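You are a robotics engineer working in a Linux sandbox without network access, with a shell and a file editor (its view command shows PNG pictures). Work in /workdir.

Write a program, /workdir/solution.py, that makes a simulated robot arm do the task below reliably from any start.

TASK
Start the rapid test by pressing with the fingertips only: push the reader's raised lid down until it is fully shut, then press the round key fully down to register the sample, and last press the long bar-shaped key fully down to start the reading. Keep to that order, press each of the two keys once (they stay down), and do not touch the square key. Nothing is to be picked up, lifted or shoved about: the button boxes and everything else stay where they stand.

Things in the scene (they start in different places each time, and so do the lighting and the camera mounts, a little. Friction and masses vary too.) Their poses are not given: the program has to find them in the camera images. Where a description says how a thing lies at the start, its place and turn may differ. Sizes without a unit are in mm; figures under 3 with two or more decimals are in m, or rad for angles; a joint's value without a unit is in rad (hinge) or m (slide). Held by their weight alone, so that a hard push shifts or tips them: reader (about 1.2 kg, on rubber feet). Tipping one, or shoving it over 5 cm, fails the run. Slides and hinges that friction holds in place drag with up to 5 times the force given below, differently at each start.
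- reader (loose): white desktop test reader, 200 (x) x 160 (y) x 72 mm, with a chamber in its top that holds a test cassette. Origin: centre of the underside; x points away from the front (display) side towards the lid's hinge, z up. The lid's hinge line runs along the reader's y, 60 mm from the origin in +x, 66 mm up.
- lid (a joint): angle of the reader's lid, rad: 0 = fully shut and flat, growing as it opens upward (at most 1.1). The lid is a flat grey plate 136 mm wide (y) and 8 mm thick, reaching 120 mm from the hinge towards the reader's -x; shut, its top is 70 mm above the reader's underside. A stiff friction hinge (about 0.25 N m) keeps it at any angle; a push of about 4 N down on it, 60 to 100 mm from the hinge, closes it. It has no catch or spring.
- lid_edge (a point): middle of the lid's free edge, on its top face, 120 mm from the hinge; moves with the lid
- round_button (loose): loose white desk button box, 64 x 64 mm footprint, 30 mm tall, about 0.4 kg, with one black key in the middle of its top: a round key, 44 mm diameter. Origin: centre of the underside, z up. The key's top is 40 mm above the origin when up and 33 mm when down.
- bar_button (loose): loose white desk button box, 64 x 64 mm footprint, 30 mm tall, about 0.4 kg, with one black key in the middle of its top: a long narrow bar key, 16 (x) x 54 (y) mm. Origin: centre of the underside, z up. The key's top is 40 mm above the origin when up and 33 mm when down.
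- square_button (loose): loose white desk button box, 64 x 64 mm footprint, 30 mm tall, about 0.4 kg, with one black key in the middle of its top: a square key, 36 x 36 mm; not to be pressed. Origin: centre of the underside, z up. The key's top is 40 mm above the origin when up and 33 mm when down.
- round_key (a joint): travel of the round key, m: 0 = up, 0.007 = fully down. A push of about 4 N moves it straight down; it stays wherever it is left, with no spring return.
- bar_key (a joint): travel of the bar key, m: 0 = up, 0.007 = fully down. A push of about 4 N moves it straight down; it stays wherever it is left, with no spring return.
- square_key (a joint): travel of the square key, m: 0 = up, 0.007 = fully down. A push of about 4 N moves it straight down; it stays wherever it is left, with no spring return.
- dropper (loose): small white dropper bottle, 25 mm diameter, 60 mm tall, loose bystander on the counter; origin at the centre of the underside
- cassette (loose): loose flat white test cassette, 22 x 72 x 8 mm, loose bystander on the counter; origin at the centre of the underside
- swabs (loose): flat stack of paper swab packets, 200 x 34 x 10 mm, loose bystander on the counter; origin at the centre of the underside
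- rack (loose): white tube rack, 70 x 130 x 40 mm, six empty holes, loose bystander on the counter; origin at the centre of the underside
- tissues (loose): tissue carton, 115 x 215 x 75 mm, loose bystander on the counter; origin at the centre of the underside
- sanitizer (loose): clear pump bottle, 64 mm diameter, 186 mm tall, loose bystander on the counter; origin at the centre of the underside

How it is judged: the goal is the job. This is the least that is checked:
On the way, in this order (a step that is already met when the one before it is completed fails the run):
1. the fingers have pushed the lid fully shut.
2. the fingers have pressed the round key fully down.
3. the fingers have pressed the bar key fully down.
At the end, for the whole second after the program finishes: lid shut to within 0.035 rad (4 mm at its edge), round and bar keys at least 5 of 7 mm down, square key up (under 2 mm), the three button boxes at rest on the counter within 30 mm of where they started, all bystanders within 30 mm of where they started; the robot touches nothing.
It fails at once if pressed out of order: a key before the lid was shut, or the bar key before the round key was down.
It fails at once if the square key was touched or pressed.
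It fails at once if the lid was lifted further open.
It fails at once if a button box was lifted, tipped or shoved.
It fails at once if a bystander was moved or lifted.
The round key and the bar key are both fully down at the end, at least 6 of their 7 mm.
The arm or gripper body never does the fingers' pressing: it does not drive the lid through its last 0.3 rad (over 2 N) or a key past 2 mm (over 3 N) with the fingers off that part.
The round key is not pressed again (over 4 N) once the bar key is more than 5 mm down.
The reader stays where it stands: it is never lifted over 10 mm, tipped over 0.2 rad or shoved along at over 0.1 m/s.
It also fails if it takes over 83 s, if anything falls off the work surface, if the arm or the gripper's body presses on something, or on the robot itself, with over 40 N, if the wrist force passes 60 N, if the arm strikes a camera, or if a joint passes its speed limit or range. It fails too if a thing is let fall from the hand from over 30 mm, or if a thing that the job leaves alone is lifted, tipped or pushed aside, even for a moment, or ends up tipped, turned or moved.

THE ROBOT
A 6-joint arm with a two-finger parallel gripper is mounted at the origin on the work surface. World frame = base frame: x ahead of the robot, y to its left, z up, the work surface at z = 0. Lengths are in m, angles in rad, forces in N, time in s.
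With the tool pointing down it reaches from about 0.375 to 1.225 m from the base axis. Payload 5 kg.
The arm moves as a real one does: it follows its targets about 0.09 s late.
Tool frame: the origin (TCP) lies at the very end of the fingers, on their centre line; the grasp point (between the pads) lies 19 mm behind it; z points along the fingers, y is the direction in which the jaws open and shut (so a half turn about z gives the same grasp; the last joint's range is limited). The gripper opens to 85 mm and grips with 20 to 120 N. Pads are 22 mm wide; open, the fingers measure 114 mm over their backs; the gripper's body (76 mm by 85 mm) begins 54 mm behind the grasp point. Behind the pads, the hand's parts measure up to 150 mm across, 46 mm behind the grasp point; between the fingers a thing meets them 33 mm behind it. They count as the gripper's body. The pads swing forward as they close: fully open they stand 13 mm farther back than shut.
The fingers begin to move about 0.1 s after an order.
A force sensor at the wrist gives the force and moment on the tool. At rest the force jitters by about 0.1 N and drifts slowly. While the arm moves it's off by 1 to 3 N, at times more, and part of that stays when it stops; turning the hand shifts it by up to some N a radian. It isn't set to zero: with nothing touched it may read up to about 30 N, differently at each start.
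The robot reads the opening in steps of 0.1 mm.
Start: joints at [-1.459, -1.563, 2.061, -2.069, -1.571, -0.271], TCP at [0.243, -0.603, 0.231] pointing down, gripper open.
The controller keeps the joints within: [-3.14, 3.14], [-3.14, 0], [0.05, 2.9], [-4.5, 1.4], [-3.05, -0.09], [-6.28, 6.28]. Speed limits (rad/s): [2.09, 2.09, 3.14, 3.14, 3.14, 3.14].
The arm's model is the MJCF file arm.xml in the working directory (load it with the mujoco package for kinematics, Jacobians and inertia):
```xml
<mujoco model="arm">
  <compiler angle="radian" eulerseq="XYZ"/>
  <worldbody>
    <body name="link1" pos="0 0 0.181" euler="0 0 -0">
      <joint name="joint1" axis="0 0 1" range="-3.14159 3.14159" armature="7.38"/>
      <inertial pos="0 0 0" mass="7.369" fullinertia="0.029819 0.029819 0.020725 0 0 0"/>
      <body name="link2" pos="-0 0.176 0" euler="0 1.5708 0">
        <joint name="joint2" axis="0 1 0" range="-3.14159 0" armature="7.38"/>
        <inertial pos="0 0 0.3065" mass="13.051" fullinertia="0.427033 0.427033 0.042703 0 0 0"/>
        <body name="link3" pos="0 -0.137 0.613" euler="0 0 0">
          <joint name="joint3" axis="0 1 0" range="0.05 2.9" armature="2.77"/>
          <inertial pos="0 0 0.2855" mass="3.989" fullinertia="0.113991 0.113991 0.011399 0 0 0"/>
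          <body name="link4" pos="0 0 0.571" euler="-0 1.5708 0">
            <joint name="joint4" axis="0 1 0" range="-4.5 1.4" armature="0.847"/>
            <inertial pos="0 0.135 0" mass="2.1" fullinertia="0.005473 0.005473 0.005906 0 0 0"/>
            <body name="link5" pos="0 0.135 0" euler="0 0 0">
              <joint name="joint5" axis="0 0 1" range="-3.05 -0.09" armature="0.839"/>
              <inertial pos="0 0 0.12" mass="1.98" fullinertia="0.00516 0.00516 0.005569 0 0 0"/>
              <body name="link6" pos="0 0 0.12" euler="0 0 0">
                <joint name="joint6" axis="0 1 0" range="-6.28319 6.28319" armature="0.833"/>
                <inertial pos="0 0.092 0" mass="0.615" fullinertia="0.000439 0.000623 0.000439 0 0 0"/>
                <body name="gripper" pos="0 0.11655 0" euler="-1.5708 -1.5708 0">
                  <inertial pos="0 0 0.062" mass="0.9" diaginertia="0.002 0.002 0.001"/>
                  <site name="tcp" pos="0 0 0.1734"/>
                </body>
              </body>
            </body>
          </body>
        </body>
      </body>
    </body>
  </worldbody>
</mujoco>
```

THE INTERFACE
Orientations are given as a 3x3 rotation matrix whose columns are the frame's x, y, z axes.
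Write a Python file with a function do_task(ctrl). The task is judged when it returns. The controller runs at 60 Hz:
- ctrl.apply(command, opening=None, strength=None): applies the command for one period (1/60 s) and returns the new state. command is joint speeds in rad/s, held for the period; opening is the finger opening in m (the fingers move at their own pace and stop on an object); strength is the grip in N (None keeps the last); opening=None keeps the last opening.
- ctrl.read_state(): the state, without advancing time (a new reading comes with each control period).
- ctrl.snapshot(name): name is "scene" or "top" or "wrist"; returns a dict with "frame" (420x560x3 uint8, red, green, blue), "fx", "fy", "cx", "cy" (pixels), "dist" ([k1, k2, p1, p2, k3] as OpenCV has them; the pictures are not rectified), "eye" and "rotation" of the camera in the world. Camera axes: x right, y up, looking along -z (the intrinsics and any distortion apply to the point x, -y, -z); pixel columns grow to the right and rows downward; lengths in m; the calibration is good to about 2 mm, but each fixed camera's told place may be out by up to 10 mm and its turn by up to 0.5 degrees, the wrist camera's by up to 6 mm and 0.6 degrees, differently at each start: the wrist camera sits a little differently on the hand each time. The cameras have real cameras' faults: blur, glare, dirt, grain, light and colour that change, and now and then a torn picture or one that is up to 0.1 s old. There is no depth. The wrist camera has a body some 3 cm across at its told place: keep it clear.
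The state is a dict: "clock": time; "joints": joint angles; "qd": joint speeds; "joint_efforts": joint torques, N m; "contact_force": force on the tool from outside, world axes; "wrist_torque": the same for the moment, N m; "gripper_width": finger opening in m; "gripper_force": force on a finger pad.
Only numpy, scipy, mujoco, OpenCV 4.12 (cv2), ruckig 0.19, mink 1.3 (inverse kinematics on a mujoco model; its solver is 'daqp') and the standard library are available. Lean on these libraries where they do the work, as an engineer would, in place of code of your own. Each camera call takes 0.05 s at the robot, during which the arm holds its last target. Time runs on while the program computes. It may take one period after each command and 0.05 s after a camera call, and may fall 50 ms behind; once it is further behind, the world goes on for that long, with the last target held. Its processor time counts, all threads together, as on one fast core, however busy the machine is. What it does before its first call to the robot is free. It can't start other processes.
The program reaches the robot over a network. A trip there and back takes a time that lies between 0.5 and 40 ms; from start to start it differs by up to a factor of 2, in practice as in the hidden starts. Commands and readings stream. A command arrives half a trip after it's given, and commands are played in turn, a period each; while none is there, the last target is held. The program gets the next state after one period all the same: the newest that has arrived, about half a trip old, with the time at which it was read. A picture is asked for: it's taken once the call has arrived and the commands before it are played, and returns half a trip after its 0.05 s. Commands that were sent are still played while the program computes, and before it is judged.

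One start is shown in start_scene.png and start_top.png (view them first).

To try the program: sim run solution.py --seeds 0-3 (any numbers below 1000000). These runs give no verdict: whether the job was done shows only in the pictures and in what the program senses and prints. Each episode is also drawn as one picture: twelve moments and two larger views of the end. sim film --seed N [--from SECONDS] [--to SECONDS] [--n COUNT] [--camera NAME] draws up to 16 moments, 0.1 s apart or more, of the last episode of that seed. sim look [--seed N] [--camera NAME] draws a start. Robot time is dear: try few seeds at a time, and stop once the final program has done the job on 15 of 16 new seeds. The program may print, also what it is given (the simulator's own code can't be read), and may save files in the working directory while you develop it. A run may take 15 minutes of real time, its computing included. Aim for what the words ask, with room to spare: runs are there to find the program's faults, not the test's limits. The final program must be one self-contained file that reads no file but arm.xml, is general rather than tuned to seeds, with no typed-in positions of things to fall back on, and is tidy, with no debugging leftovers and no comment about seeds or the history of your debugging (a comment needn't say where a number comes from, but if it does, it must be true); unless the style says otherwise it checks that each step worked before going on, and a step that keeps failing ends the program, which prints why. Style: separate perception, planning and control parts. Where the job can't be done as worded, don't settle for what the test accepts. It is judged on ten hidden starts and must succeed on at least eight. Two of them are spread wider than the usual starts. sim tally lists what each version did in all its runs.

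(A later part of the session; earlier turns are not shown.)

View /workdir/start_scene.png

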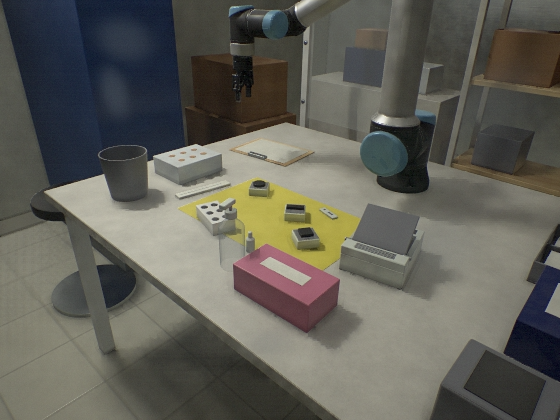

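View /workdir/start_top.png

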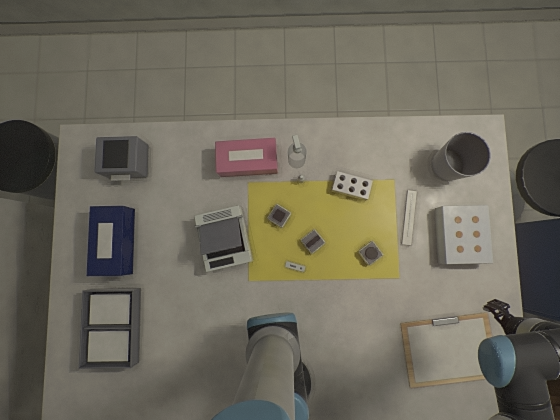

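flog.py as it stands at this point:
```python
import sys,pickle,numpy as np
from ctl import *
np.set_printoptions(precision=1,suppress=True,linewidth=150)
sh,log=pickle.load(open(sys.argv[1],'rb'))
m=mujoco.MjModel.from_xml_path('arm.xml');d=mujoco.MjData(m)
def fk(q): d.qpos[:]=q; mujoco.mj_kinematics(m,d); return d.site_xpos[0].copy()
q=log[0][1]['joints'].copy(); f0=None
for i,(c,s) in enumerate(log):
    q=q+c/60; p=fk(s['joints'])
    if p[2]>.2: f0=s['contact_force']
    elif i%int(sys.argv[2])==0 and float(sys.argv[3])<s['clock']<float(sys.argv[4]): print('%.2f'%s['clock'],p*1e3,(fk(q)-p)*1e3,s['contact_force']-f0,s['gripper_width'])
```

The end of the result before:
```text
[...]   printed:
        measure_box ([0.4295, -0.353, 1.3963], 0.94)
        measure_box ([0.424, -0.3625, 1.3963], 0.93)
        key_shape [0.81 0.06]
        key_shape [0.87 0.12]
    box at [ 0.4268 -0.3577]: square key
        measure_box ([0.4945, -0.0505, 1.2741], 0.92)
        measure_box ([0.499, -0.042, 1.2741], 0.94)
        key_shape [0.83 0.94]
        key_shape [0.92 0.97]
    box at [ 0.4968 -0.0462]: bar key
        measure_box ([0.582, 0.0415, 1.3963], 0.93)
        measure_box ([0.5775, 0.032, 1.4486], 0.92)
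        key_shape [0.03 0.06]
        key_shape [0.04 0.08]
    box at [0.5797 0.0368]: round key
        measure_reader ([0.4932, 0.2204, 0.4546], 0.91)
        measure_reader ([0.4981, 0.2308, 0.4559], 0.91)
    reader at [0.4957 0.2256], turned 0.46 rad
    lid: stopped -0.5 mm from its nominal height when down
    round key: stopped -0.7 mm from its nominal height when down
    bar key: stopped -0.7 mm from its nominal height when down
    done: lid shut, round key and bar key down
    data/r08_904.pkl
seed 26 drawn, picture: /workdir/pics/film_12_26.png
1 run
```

```bash
cd /workdir; cat solution.py; python -m pyflakes solution.py 2>&1 | head; awk 'length>120' solution.py
```

```bash
cd /workdir; python flog.py data/r07_1959.pkl 12 33 42 | head -40
```

```text
"""Start the rapid test: shut the reader's lid, press the round key, then the bar key.

Perception  finds things roughly in the top camera, then measures them in two wrist views
            half a turn apart, in whose mean the wrist camera's mounting error cancels.
Planning    turns the poses into viewpoints, the lid's arc and a clear turn of the hand.
Control     moves the downward-pointing tool and presses under a force guard.

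A tool pose is (x, y, z, yaw), yaw being the heading of the tool's x axis (the camera side).
"""
from dataclasses import dataclass

import cv2
import mink
import mujoco
import numpy as np
import ruckig
from scipy.optimize import least_squares
from scipy.special import ndtr

cv2.setNumThreads(1)

PERIOD = 1 / 60
REACH = (0.375, 1.225)
HINGE = np.array([0.060, 0.0, 0.066])
LID_THICKNESS, LID_SHUT_TOP, LID_MAX_ANGLE = 0.008, 0.070, 1.1
BOX_TOP, KEY_UP, KEY_DOWN = 0.030, 0.040, 0.033
KEY_KINDS = ("round", "bar", "square")
BOTTLE_RADIUS, BOTTLE_SHOULDER = 0.032, 0.120
PAD_HALF_WIDTH = 0.011
FINGERS_OPEN, FINGERS_SHUT = 0.085, 0.0


class TaskError(Exception):
    """A step failed, so the task cannot go on."""


def turn(yaw):
    c, s = np.cos(yaw), np.sin(yaw)
    return np.array([[c, -s, 0.0], [s, c, 0.0], [0.0, 0.0, 1.0]])


def tool_rotation(yaw):
    return turn(yaw) @ np.diag([1.0, -1.0, -1.0])


def wrap(angle):
    return (angle + np.pi) % (2 * np.pi) - np.pi


def distance(a, b):
    """Distance between two poses in the plane of the counter."""
    return float(np.linalg.norm(a[:2] - b[:2]))


def rectangle_distance(x, y, half_x, half_y):
    """Signed distance to a rectangle about the origin, negative inside."""
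    dx, dy = np.abs(x) - half_x, np.abs(y) - half_y
    return np.hypot(dx.clip(0), dy.clip(0)) + np.maximum(dx, dy).clip(max=0)


# ================================================================== perception: images
# An outline is an (n, 2, 3) array: for each sample a point on an edge and the edge's
# direction, running anticlockwise around the darker side.

@dataclass
class Fit:
    """A pose on the counter, (x, y, yaw), and how well it fits the picture, up to 1."""
    pose: np.ndarray
    score: float


def gradient(image):
    smooth = cv2.GaussianBlur(image, (0, 0), 1.0)
    return np.dstack([cv2.Sobel(smooth, cv2.CV_32F, 1, 0), cv2.Sobel(smooth, cv2.CV_32F, 0, 1)]) / 8


def edge_directions(grad, valid):
    """Gradients scaled to unit length where they stand out of the noise."""
    size = np.linalg.norm(grad, axis=2)
    floor = max(3 * np.median(size[valid]), 0.004) if valid.any() else 1.0
    return (grad * (valid / np.hypot(size, floor))[..., None]).astype(np.float32)


def sample(image, pixels):
    """Bilinear samples at an (n, m, 2) array of pixel positions; zero outside the image."""
    return cv2.remap(image, pixels.astype(np.float32), None, cv2.INTER_LINEAR)


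def without_flicker(image):
    """Remove level bands from a log image: the row-to-row change that its whole width shares."""
    change = np.diff(cv2.GaussianBlur(image, (0, 0), 1.0), axis=0, prepend=image[:1])
    strips = np.array([np.median(strip, axis=1) for strip in np.array_split(change, 3, axis=1)])
    shared = strips.min(axis=0).clip(min=0) + strips.max(axis=0).clip(max=0)
    return image - np.cumsum(shared)[:, None]


class View:
    """The median of several shots from one standing camera."""

    def __init__(self, shots, on_wrist):
        told = shots[-1]
        self.focal = np.array([told["fx"], told["fy"]])
        self.centre = np.array([told["cx"], told["cy"]])
        self.dist = np.array(told["dist"])
        self.eye, self.axes = np.array(told["eye"]), np.array(told["rotation"])
        # Red and green only: the yellow mat is then about as bright as the counter.
        grey = np.median([s["frame"][..., :2].mean(axis=2, dtype=np.float32) for s in shots], axis=0)
        self.image = without_flicker(np.log(grey + 10))
        self.valid = np.zeros(grey.shape, np.float32)
        self.valid[3:-3, 3:-3] = 1
        if on_wrist:  # the open fingers
            self.valid[250:, :220] = self.valid[250:, 430:] = self.valid[380:] = 0
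        self.grad = gradient(self.image) * self.valid[..., None]
        self.edges = edge_directions(self.grad, self.valid > 0)

    def project(self, points):
        local = (points - self.eye) @ self.axes
        x, y = -local[..., 0] / local[..., 2], local[..., 1] / local[..., 2]
        if self.dist.any():
            k1, k2, p1, p2, k3 = self.dist
            r2 = np.minimum(x * x + y * y, 1.5)
            radial = 1 + r2 * (k1 + r2 * (k2 + r2 * k3))
            x, y = (x * radial + 2 * p1 * x * y + p2 * (r2 + 2 * x * x),
                    y * radial + 2 * p2 * x * y + p1 * (r2 + 2 * y * y))
        return np.stack([x, y], axis=-1) * self.focal + self.centre

    def plan(self, low, high, height, cell):
        """Resample on a horizontal plane: world points, their brightness, and which are seen."""
        xs, ys = np.arange(low[0], high[0], cell), np.arange(low[1], high[1], cell)
        points = np.stack(np.broadcast_arrays(xs[None], ys[:, None], height), axis=-1)
        pixels = self.project(points)
        seen = cv2.erode(sample(self.valid, pixels), np.ones((7, 7))) > 0.99
        return points, sample(self.image, pixels), seen

    def project_outline(self, outline):
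        """Pixels of an outline and their unit normals towards the bright side."""
        pixels = self.project(outline[..., 0, :])
        along = self.project(outline[..., 0, :] + 0.001 * outline[..., 1, :]) - pixels
        normals = np.stack([-along[..., 1], along[..., 0]], axis=-1)
        return pixels, normals / np.linalg.norm(normals, axis=-1, keepdims=True)

    def agreement(self, outlines):
        """For each sample of a stack of outlines: its agreement with the image, 0 to 1, and if it is seen."""
        pixels, normals = self.project_outline(outlines)
        edges = sample(self.edges, pixels)
        strength = np.linalg.norm(edges, axis=-1) + 1e-9
        alignment = (np.sum(edges * normals, axis=-1) / strength).clip(0)
        return strength * alignment ** 12, sample(self.valid, pixels)

    def nearest_edges(self, outline, radius):
        """Edge pixels within radius of each sample: positions, normals and weights."""
        pixels, normals = self.project_outline(outline)
        offsets = np.linspace(-radius, radius, 8 * radius + 1)
        probes = pixels[:, None] + offsets[:, None] * normals[:, None]
        strength = np.einsum("nmk,nk->nm", sample(self.grad, probes), normals)
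        best = np.argmax(strength * np.exp(-0.5 * (offsets / radius) ** 2), axis=1)
        found = probes[np.arange(len(best)), best]
        weights = np.sum(sample(self.edges, found[None])[0] * normals, axis=1).clip(0) ** 2
        return found, normals, weights * (best > 0) * (best < len(offsets) - 1)


def best_places(points, scores, yaws, count, apart):
    """The best distinct poses in a stack of score maps, one map for each yaw."""
    score, which = np.max(scores, axis=0), np.argmax(scores, axis=0)
    found = []
    for _ in range(count):
        cell = np.unravel_index(np.argmax(score), score.shape)
        found.append(Fit(np.r_[points[cell][:2], yaws[which[cell]]], float(score[cell])))
        score[np.linalg.norm(points - points[cell], axis=-1) < apart] = -1
    return found


def fit_outline(view, outline_at, pose, radii):
    """Pull outline_at(pose) onto the nearest edges, once for each search radius in pixels."""
    def errors(trial, found, normals, weights):
        return weights * np.sum((view.project(outline_at(trial)[:, 0]) - found) * normals, axis=1)

    for radius in radii:
        edges = view.nearest_edges(outline_at(pose), radius)
        pose = least_squares(errors, pose, args=edges, loss="soft_l1", f_scale=0.5, x_scale="jac", max_nfev=8).x
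    return pose


def rectangle(x0, x1, y0, y1, z, sides=(0, 1, 2, 3)):
    """Outline of a level rectangle; sides 0 to 3 face -y, +x, +y and -x."""
    corners = np.array([[x0, y0, z], [x1, y0, z], [x1, y1, z], [x0, y1, z], [x0, y0, z]])
    samples = []
    for side in sides:
        span = corners[side + 1] - corners[side]
        length = np.linalg.norm(span)
        count = round(length / 0.004)
        samples += [(corners[side] + span * (i + 0.5) / count, span / length) for i in range(count)]
    return np.array(samples)


# ================================================================== perception: reader

READER_MARKS = np.concatenate([
    rectangle(-0.093, -0.069, -0.022, 0.062, 0.0625),  # display
    rectangle(0.070, 0.092, -0.050, 0.050, 0.072, sides=(0, 2)),  # ends of the vents
    rectangle(0.0, 0.062, -0.064, 0.064, 0.072, sides=(1,)),  # deck behind the lid
])
READER_CHAMBER = rectangle(-0.060, 0.060, -0.068, 0.068, 0.062, sides=(0, 2, 3))


def reader_outline(pose):
    outline = READER_MARKS @ turn(pose[2]).T
    outline[:, 0, :2] += pose[:2]
    return outline


def find_readers(view, low, high, cell, yaws, count):
    """Likely reader poses within a region, best first."""
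    points, image, seen = view.plan(low, high, HINGE[2], cell)
    outline = np.concatenate([READER_MARKS, READER_CHAMBER[::3]])
    half = int(np.linalg.norm(outline[:, 0, :2], axis=1).max() / cell) + 2
    edges = np.pad(edge_directions(gradient(image), seen), ((half, half), (half, half), (0, 0)))
    scores = []
    for yaw in yaws:
        turned = outline @ turn(yaw).T
        cols, rows = np.round(turned[:, 0, :2] / cell + half).astype(int).T
        template = np.zeros((2 * half + 1, 2 * half + 1, 2), np.float32)
        np.add.at(template, (rows, cols), np.c_[turned[:, 1, 1], -turned[:, 1, 0]] / len(outline))
        scores.append(cv2.matchTemplate(edges, template, cv2.TM_CCORR))
    return best_places(points, scores, yaws, count, 0.1)


def measure_reader(view, near):
    """The reader in a close view, given a rough pose."""
    yaws = near[2] + np.radians(np.arange(-12, 13, 2))
    rough = find_readers(view, near[:2] - 0.17, near[:2] + 0.17, 0.002, yaws, 1)[0].pose
    pose = fit_outline(view, reader_outline, rough, (5, 3, 2))
    return Fit(pose, float(view.agreement(reader_outline(pose)[None])[0].mean()))


# ================================================================== perception: button boxes
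# A box's top is a white rim around a grey plate, with the black key in the middle.

PLATE_HALF, RIM_HALF, BOX_HALF = 0.029, 0.031, 0.032
RIM_INSIDE = rectangle(-PLATE_HALF, PLATE_HALF, -PLATE_HALF, PLATE_HALF, BOX_TOP)
RIM_OUTSIDE = RIM_INSIDE * [[BOX_HALF / PLATE_HALF, BOX_HALF / PLATE_HALF, 1], [-1, -1, -1]]


def key_distance(kind, x, y):
    if kind == "round":
        return np.hypot(x, y) - 0.022
    return rectangle_distance(x, y, *{"bar": (0.008, 0.027), "square": (0.018, 0.018)}[kind])


def box_template(kind, yaw, cell):
    """Log brightness of a box's top seen from straight above, and the mask of that top."""
    half = int(RIM_HALF * np.sqrt(2) / cell) + 1
    u, v = np.meshgrid(*[np.arange(-half, half + 1) * cell] * 2)
    x, y = u * np.cos(yaw) + v * np.sin(yaw), v * np.cos(yaw) - u * np.sin(yaw)
    rim = rectangle_distance(x, y, PLATE_HALF, PLATE_HALF)
    shade = 0.4 * ndtr(rim / cell) - 0.8 * ndtr(-key_distance(kind, x, y) / cell)
    return shade.astype(np.float32), (rim < RIM_HALF - PLATE_HALF).astype(np.float32)


def find_boxes(view, low, high, cell, count):
    """Likely button boxes within a region, best first."""
    points, image, seen = view.plan(low, high, (BOX_TOP + KEY_UP) / 2, cell)
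    image = np.where(seen, image, np.median(image)) - np.median(image)
    scores, yaws = [], []
    for kind in KEY_KINDS:
        for yaw in np.radians(np.arange(0, 180 if kind == "bar" else 90, 10)):
            shade, mask = box_template(kind, yaw, cell)
            padded = np.pad(image, len(shade) // 2, mode="edge")
            score = cv2.matchTemplate(padded, shade, cv2.TM_CCOEFF_NORMED, mask=mask)
            scores.append(np.where(seen & (np.abs(score) <= 1), score, -1))
            yaws.append(yaw)
    return best_places(points, scores, yaws, count, 0.055)


def shifted(outline, shifts):
    """A stack of copies of an outline, one for each horizontal shift."""
    stack = np.repeat(outline[None], len(shifts), axis=0)
    stack[:, :, 0, :2] += shifts[:, None]
    return stack


def square_grid(half, cell):
    return np.stack(np.meshgrid(*[np.arange(-half, half + cell / 2, cell)] * 2), axis=-1).reshape(-1, 2)


def fit_rim(view, rough):
    """Move a rough box pose onto the rim; shadows and glare bias the key, but not the rim."""
    places = rough[:2] + square_grid(0.007, 0.001)
    fits = []
    for yaw in rough[2] + np.radians(np.arange(-9, 10, 3)):
        inside, outside = (view.agreement(shifted(rim @ turn(yaw).T, places))[0] for rim in (RIM_INSIDE, RIM_OUTSIDE))
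        scores = np.maximum(inside, outside).mean(axis=1)
        fits.append(Fit(np.r_[places[np.argmax(scores)], yaw], float(scores.max())))
    return max(fits, key=lambda fit: fit.score)


def measure_box(view, near):
    """The box in a close view, given a rough place."""
    guesses = find_boxes(view, near[:2] - 0.06, near[:2] + 0.06, 0.0015, 2)
    return max((fit_rim(view, guess.pose) for guess in guesses), key=lambda fit: fit.score)


def key_shape(view, pose):
    """How much the key's edges run along the box's two axes, and how much along one alone.

    The first is near 0 for the round key and near 1 for the others; the second is large
    for the bar only. A shadow changes the key's size in the picture, but not these.
    """
    points, image, _ = view.plan(pose[:2] - 0.035, pose[:2] + 0.035, (BOX_TOP + KEY_UP) / 2, 0.001)
    grad = gradient(image)[np.linalg.norm(points[..., :2] - pose[:2], axis=-1) < 0.025]
    size = np.linalg.norm(grad, axis=1)
    weights = np.minimum(size, np.percentile(size, 85)) ** 2
    heading = np.arctan2(grad[:, 1], grad[:, 0]) - pose[2]
    return (np.average(np.cos(4 * heading), weights=weights),
            abs(np.average(np.cos(2 * heading), weights=weights)))


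def key_kind(sightings):
    """Which key a box carries, or None if the views leave it in doubt."""
    cornered, elongated = np.mean([key_shape(view, fit.pose) for view, fit in sightings], axis=0)
    if cornered < 0.25 and elongated < 0.4:
        return "round"
    if cornered > 0.4 and elongated > 0.55:
        return "bar"
    if cornered > 0.4 and elongated < 0.4:
        return "square"
    return None


# ================================================================== perception: bottle

def bottle_outlines(places, eye):
    """For each place, the silhouette from eye of the clear bottle standing there."""
    towards = eye[:2] - places
    bearing = np.arctan2(towards[:, 1], towards[:, 0])[:, None]
    grazing = np.arccos(BOTTLE_RADIUS / np.linalg.norm(towards, axis=1).clip(BOTTLE_RADIUS))[:, None]
    ring = np.linspace(-np.pi, np.pi, 32, endpoint=False)
    wall = np.linspace(0.1, 0.9, 8) * BOTTLE_SHOULDER + 0 * grazing
    angle = bearing + np.hstack([ring + 0 * grazing, grazing + 0 * wall, -grazing + 0 * wall])
    height = np.hstack([np.where(np.abs(ring) < grazing, 0.0, BOTTLE_SHOULDER), wall, wall])
    c, s = np.cos(angle), np.sin(angle)
    points = np.stack([places[:, :1] + BOTTLE_RADIUS * c, places[:, 1:] + BOTTLE_RADIUS * s, height], axis=-1)
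    return np.stack([points, np.stack([-s, c, 0 * c], axis=-1)], axis=2)


def find_bottle(sightings):
    """The likeliest offset (x, y) of the tall bottle from the box seen in the sightings.

    With no bottle near, this is some harmless false match that only turns the hand.
    """
    offsets = square_grid(0.15, 0.003)
    gap = np.linalg.norm(offsets, axis=1)
    offsets = offsets[(gap > BOX_HALF + BOTTLE_RADIUS) & (gap < 0.15)]
    total, count = np.zeros(len(offsets)), np.zeros(len(offsets))
    for view, box in sightings:
        agreement, seen = view.agreement(bottle_outlines(box.pose[:2] + offsets, view.eye))
        total += agreement.sum(axis=1)
        count += seen.sum(axis=1)
    scores = total / count.clip(48)
    return offsets[np.argmax(scores)]


# ================================================================== planning

TRAVEL_HEIGHT = 0.25  # fingertips well above the bottle and the raised lid
READER_LOOK_HEIGHT, OVERVIEW_HEIGHT = 0.31, 0.52
LOOK_YAWS = ((-np.pi / 2, np.pi / 2), (0.0, np.pi))  # the second pair is for a second try


def reachable(pose):
    return REACH[0] - 0.04 < np.linalg.norm(pose[:2]) < REACH[1] - 0.12


def nearest_first(yaws, current):
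    return sorted(yaws, key=lambda yaw: abs(yaw - current))


def overview_places(box):
    """Places for overlapping high views of the counter around and to both sides of a box."""
    places = [box[:2] + [0.0, shift] for shift in (0.0, -0.27, 0.27)]
    return [place for place in places if reachable(place)]


def lid_axes(angle):
    """Columns, in the reader's frame: towards the hinge, along it, out of the lid's top."""
    c, s = np.cos(angle), np.sin(angle)
    return np.array([[c, 0.0, s], [0.0, 1.0, 0.0], [-s, 0.0, c]])


def lid_pose(reader, angle):
    """Tool pose with the fingertips' leading edge on the lid at the given angle.

    The contact creeps towards the hinge while the lid is steep, so that friction turns the
    push downward instead of across the counter.
    """
    radius = 0.084 + 0.016 * min(angle, LID_MAX_ANGLE) ** 3
    contact = HINGE + lid_axes(angle) @ [-radius, 0.0, LID_THICKNESS / 2]
    tip = turn(reader[2]) @ (contact + [PAD_HALF_WIDTH, 0.0, 0.0]) + [*reader[:2], 0.0]
    return np.r_[tip, wrap(reader[2]) + np.pi]


def lid_arc(reader):
    """Tool poses, one per control period, from beyond the lid's widest opening to nearly shut.

    The sweep meets the lid wherever it stands, so its angle need not be measured.
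    """
    return [lid_pose(reader, angle) for angle, in profile([LID_MAX_ANGLE + 0.15], [0.04], 0.3, 1.0, 8.0)]


def hand_clearance(yaw, bottle_offset):
    """Gap between the hand (body, finger linkage, camera) and a bottle at an offset from the tool."""
    x, y, _ = np.r_[bottle_offset, 0.0] @ tool_rotation(yaw)
    gaps = (rectangle_distance(x, y, 0.038, 0.043), rectangle_distance(x, y, 0.020, 0.075),
            np.hypot(x - 0.075, y + 0.020) - 0.035)
    return min(gaps) - BOTTLE_RADIUS


def key_pose(box, bottle_offset):
    """Tool pose just above a key: camera towards the base, unless the bottle is in the way."""
    usual = np.arctan2(box[1], box[0]) + np.pi
    yaws = nearest_first(usual + np.radians(np.arange(-180, 180, 5)), usual)
    yaw = max(yaws, key=lambda candidate: min(hand_clearance(candidate, bottle_offset), 0.04))
    return np.r_[box[:2], KEY_UP + 0.005, np.pi / 2 + wrap(yaw - np.pi / 2)]


def profile(start, goal, speed, acceleration, jerk):
    """A straight, jerk-limited path from rest to rest, one point per control period."""
    n = len(start)
    request = ruckig.InputParameter(n)
    request.current_position, request.target_position = list(start), list(goal)
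    request.max_velocity, request.max_acceleration, request.max_jerk = (
        list(np.broadcast_to(limit, n)) for limit in (speed, acceleration, jerk))
    request.synchronization = ruckig.Synchronization.Phase
    path = ruckig.Trajectory(n)
    ruckig.Ruckig(n).calculate(request, path)
    times = np.arange(1, int(path.duration / PERIOD) + 2) * PERIOD
    return [np.array(path.at_time(min(t, path.duration))[0]) for t in times]


# ================================================================== control

BUMP_FORCE = 15.0  # in free motion
PRESS_FORCE = 26.0  # above the drag of the stiffest key or hinge
SIDE_FORCE = 22.0
PRESS_SPEED = 0.005
GIVE_RATE, GIVE_LIMIT = 0.00015, 0.005  # sideways yielding while pushing: m/s per N, m


class Arm:
    def __init__(self, ctrl):
        model = mujoco.MjModel.from_xml_path("arm.xml")
        self.target, self.measured = mink.Configuration(model), mink.Configuration(model)
        self.task = mink.FrameTask("tcp", "site", position_cost=1.0, orientation_cost=1.0)
        self.ctrl = ctrl
        self.state = ctrl.read_state()
        self.target.update(np.array(self.state["joints"]))
        tcp = self.target.get_transform_frame_to_world("tcp", "site")
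        self.pose = np.r_[tcp.translation(), tcp.rotation().compute_yaw_radians()]
        self.opening = FINGERS_OPEN
        self.force_zero = np.array(self.state["contact_force"])

    def force(self):
        return self.state["contact_force"] - self.force_zero

    def height(self):
        self.measured.update(np.array(self.state["joints"]))
        return self.measured.get_transform_frame_to_world("tcp", "site").translation()[2]

    def step(self, pose):
        """Command a tool pose for one period."""
        rotation = mink.SO3.from_matrix(tool_rotation(pose[3]))
        self.task.set_target(mink.SE3.from_rotation_and_translation(rotation, pose[:3]))
        before = self.target.q.copy()
        for _ in range(2):
            velocity = mink.solve_ik(self.target, [self.task], PERIOD, "daqp", damping=1e-9)
            self.target.integrate_inplace(velocity, PERIOD)
        self.state = self.ctrl.apply((self.target.q - before) / PERIOD, opening=self.opening)
        self.pose = np.array(pose)

    def hold(self, seconds):
        """Stand still; returns the mean of the last force readings."""
        readings = []
        for _ in range(round(seconds / PERIOD)):
            self.step(self.pose)
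            readings.append(self.state["contact_force"])
        return np.mean(readings[-6:], axis=0)

    def settle(self):
        """Come to rest in free air and zero the force sensor."""
        self.force_zero = self.hold(0.35)

    def move(self, goal, speed=0.3, force_limit=BUMP_FORCE):
        for pose in profile(self.pose, goal, [speed] * 3 + [1.6], [1.2] * 3 + [5.0], [8.0] * 3 + [40.0]):
            self.step(pose)
            if np.linalg.norm(self.force()) > force_limit:
                raise TaskError(f"unexpected contact at {self.pose[:3].round(3)}")

    def rise(self):
        if self.pose[2] < TRAVEL_HEIGHT - 0.001:
            self.move(np.r_[self.pose[:2], TRAVEL_HEIGHT, self.pose[3]], force_limit=np.inf)

    def descend_to(self, pose):
        """Shut the fingers, travel high to above a pose, then go straight down to it."""
        self.opening = FINGERS_SHUT
        self.move(np.r_[pose[:2], TRAVEL_HEIGHT, pose[3]])
        for _ in range(20):
            if self.state["gripper_width"] < 0.002:
                break
            self.hold(0.1)
        else:
            raise TaskError("the fingers did not shut")
        self.move(pose, speed=0.2)
        self.settle()

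    def push(self, poses):
        """Run through poses, yielding to side forces; False if the force guard ended it early."""
        give = np.zeros(4)
        for pose in poses:
            self.step(pose + give)
            force = self.force()
            if force[2] > PRESS_FORCE or np.linalg.norm(force[:2]) > SIDE_FORCE:
                return False
            give[:2] = np.clip(give[:2] + GIVE_RATE * PERIOD * force[:2], -GIVE_LIMIT, GIVE_LIMIT)
        return True

    def press(self, expected):
        """Creep down to a hard stop; returns its height less the expected one, -inf if none."""
        heights = np.arange(self.pose[2], expected - 0.006, -PRESS_SPEED * PERIOD)
        if self.push([np.r_[self.pose[:2], z, self.pose[3]] for z in heights]):
            return -np.inf
        self.hold(0.15)
        return self.height() - expected

    def look(self, camera):
        return View([self.ctrl.snapshot(camera) for _ in range(3)], on_wrist=camera == "wrist")

    def look_from(self, place, height, yaw):
        self.opening = FINGERS_OPEN
        self.move(np.r_[place[:2], height, yaw])
        self.settle()
        return self.look("wrist")


# ================================================================== the task

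SEARCH_REGION = np.array([0.25, -0.9]), np.array([REACH[1], 0.9])
CLEAR_FIT, HOPELESS_FIT = 0.62, 0.48
MOUNT_DISAGREEMENT = 0.028  # most that the mounting error can set two opposite views apart
STOP_BAND = (-0.0022, 0.0005)  # a hard stop's height under load, less the nominal one
TRIES = 2


def inspect(arm, measure, near, height, yaw_pairs=LOOK_YAWS):
    """Measure a thing from two opposite sides; returns both (view, fit), or None if it is not there."""
    for pair in yaw_pairs:
        sightings = []
        for yaw in nearest_first(pair, arm.pose[3]):
            view = arm.look_from(near, height, yaw)
            fit = measure(view, near)
            if fit.score < HOPELESS_FIT and not sightings:
                return None
            sightings.append((view, fit))
        a, b = (fit for _, fit in sightings)
        if min(a.score, b.score) > CLEAR_FIT and distance(a.pose, b.pose) < MOUNT_DISAGREEMENT:
            return sightings
    return None


def mean_pose(sightings):
    """Mean of the sightings' poses. A box's yaw is only known to a quarter turn and is not used."""
    return np.mean([fit.pose for _, fit in sightings], axis=0)


def box_candidates(arm, top):
    """Places worth a close look: the top camera's best, then those of high wrist views, then the rest."""
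    guesses = [fit.pose for fit in find_boxes(top, *SEARCH_REGION, 0.003, 8) if reachable(fit.pose)]
    yield from sorted(guesses[:3], key=lambda pose: distance(pose, arm.pose))
    for place in overview_places(guesses[0]) if guesses else []:
        view = arm.look_from(place, OVERVIEW_HEIGHT, nearest_first(LOOK_YAWS[0], arm.pose[3])[0])
        fits = [fit_rim(view, fit.pose) for fit in find_boxes(view, place - 0.42, place + 0.42, 0.003, 6)]
        yield from (fit.pose for fit in fits if fit.score > CLEAR_FIT and reachable(fit.pose))
    yield from guesses[3:]


def identify_box(arm, near):
    """The kind of key on the box near a place and the tool pose above it, or twice None."""
    for first_pair in range(len(LOOK_YAWS)):
        sightings = inspect(arm, measure_box, near, TRAVEL_HEIGHT, LOOK_YAWS[first_pair:])
        if not sightings:
            break
        kind, box = key_kind(sightings), mean_pose(sightings)
        print(f"box at {box[:2].round(4)}: {kind or 'unclear'} key")
        if kind:
            return kind, key_pose(box, find_bottle(sightings))
    return None, None


def locate_keys(arm, top):
    """The tool poses above the keys, by kind; looks until it has the round key and the bar."""
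    keys, visited = {}, []
    for near in box_candidates(arm, top):
        if any(distance(near, place) < 0.04 for place in visited):
            continue
        visited.append(near)
        kind, pose = identify_box(arm, near)
        if kind is None:
            continue
        if kind in keys and distance(pose, keys[kind]) > BOX_HALF:
            raise TaskError(f"two boxes seem to carry the {kind} key")
        keys[kind] = pose
        if "round" in keys and "bar" in keys:
            return keys
    raise TaskError(f"could not find both the round and the bar key (found: {list(keys)})")


def locate_reader(arm, guesses):
    for near in guesses:
        sightings = inspect(arm, measure_reader, near, READER_LOOK_HEIGHT) if reachable(near) else None
        if sightings:
            reader = mean_pose(sightings)
            print(f"reader at {reader[:2].round(4)}, turned {reader[2]:.2f} rad")
            return reader
    raise TaskError("could not find the reader")


def at_stop(name, error):
    """Whether a press ended on a hard stop at the height the part has when fully down."""
    print(f"{name}: stopped {1000 * error:+.1f} mm from its nominal height when down")
    return STOP_BAND[0] < error < STOP_BAND[1]


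def shut_lid(arm, top):
    guesses = [fit.pose for fit in find_readers(top, *SEARCH_REGION, 0.004, np.radians(np.arange(-180, 180, 5)), 3)]
    for _ in range(TRIES):
        reader = locate_reader(arm, guesses)
        arc = lid_arc(reader)
        arm.descend_to(arc[0])
        error = arm.press(LID_SHUT_TOP) if arm.push(arc) else arm.height() - LID_SHUT_TOP
        arm.rise()
        if at_stop("lid", error):
            return
        guesses = [reader]
    raise TaskError("the lid did not shut")


def press_key(arm, kind, pose):
    for tries_left in reversed(range(TRIES)):
        arm.descend_to(pose)
        error = arm.press(KEY_DOWN)
        arm.rise()
        if at_stop(f"{kind} key", error):
            return
        if tries_left:
            seen, pose = identify_box(arm, pose)
            if seen != kind:
                break
    raise TaskError(f"the {kind} key did not go fully down")


def do_task(ctrl):
    arm = Arm(ctrl)
    try:
        top = arm.look("top")
        arm.rise()
        keys = locate_keys(arm, top)
        shut_lid(arm, top)
        for kind in ("round", "bar"):
            press_key(arm, kind, keys[kind])
        print("done: lid shut, round key and bar key down")
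    except TaskError as error:
        print(f"stopped: {error}")
        arm.rise()
    arm.hold(0.2)
```

```text
33.44 [659.4  99.6 174. ] [ 0.2 -0.  -6.1] [ 0.1  0.2 -1.9] 0.0
33.64 [659.5  99.6 167. ] [ 0.1 -0.   0.2] [ 0.6  0.1 -1. ] 0.0
33.84 [659.7  99.6 167.2] [-0. -0. -0.] [ 0.4  0.3 -0.8] 0.0
34.04 [659.6  99.6 167.2] [-0.5  0.  -0.2] [ 0.4  0.3 -0.6] 0.0
34.24 [657.2  99.9 166.4] [-2.1  0.3 -0.7] [ 0.1  0.  -0.9] 0.0
34.44 [651.7 100.6 164.5] [-2.5  0.3 -1. ] [ 0.3 -0.  -0.8] 0.0
34.64 [645.9 101.3 162. ] [-2.1  0.2 -1.9] [ 0.2 -0.  -0.1] 0.0
34.84 [641.6 101.8 156.9] [-1.7  0.2 -2.4] [-0.1  0.1 -0.5] 0.0
35.04 [637.9 102.2 151.3] [-1.5  0.2 -2.3] [ 0.4  0.2 -0.5] 0.0
35.24 [634.5 102.6 146. ] [-1.4  0.2 -2.2] [ 0.1  0.2 -1. ] 0.0
35.44 [631.4 103.  140.8] [-1.3  0.2 -2.2] [ 0.6  0.1 -0.4] 0.0
35.64 [628.4 103.4 135.7] [-1.2  0.1 -2.1] [ 0.2  0.1 -0.6] 0.0
35.84 [625.7 103.7 130.8] [-1.2  0.1 -2.2] [ 0.1 -0.3  5.6] 0.0
36.04 [623.4 104.  126.3] [-1.5  0.2 -2.5] [0.1 0.2 5.7] -0.0
36.24 [621.  104.3 121.5] [-1.4  0.2 -2.5] [-0.6 -0.   5.8] -0.0
36.44 [618.6 104.6 116.7] [-1.3  0.1 -2.5] [-0.7  0.6  5.9] -0.0
36.64 [616.4 104.9 111.9] [-1.2  0.1 -2.4] [-1.   0.   5.5] -0.0
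36.84 [614.3 105.1 107.1] [-1.1  0.1 -2.4] [-2.   0.7  5.9] -0.0
37.04 [612.4 105.4 102.3] [-1.   0.1 -2.4] [-2.   0.5  5.3] -0.0
37.24 [610.6 105.6  97.4] [-0.8  0.  -2.3] [-2.4  0.2  5.1] -0.0
37.44 [609.  105.8  92.5] [-0.7  0.  -2.3] [-3.2  0.3  5.4] -0.0
37.64 [607.6 105.9  87.6] [-0.6  0.  -2.3] [-3.9  0.4  4.9] -0.0
37.84 [606.3 106.1  82.6] [-0.4 -0.  -2.2] [-3.6  0.2  4.6] -0.0
38.04 [605.4 106.2  77.6] [-0.2 -0.  -2. ] [-3.3  0.6  4.2] -0.0
38.24 [604.9 106.2  74.1] [-0.1 -0.  -0.7] [-2.6  0.7  4.3] -0.0
38.44 [604.8 106.3  73.4] [-0.  -0.  -0.4] [-2.5  0.7  4. ] -0.0
38.64 [604.7 106.3  72.5] [-0.  -0.1 -0.5] [-2.4  0.7  3.9] -0.0
38.84 [604.6 106.3  71.5] [-0.1 -0.  -0.5] [-2.4  0.7  3.7] -0.0
39.04 [604.6 106.3  70.5] [-0.1 -0.  -0.5] [-2.3  0.8  3.8] -0.0
39.24 [604.6 106.3  69.8] [-0.3 -0.  -0.8] [-9.9  0.8 18.4] 0.0
39.44 [604.7 106.3  69.5] [-0.5 -0.  -1. ] [-15.8   0.9  30.9] 0.0
39.64 [604.4 106.3  70.2] [-0.2 -0.   4.5] [ 0.3 -0.1 -1.5] 0.0
39.84 [603.8 106.3  95.3] [ 0.5 -0.  23.3] [ 0.5 -0.8 -2.3] 0.0
40.04 [604.3 106.3 152.7] [-0.1 -0.  25.8] [ 0.9  1.1 -0.9] 0.0
```

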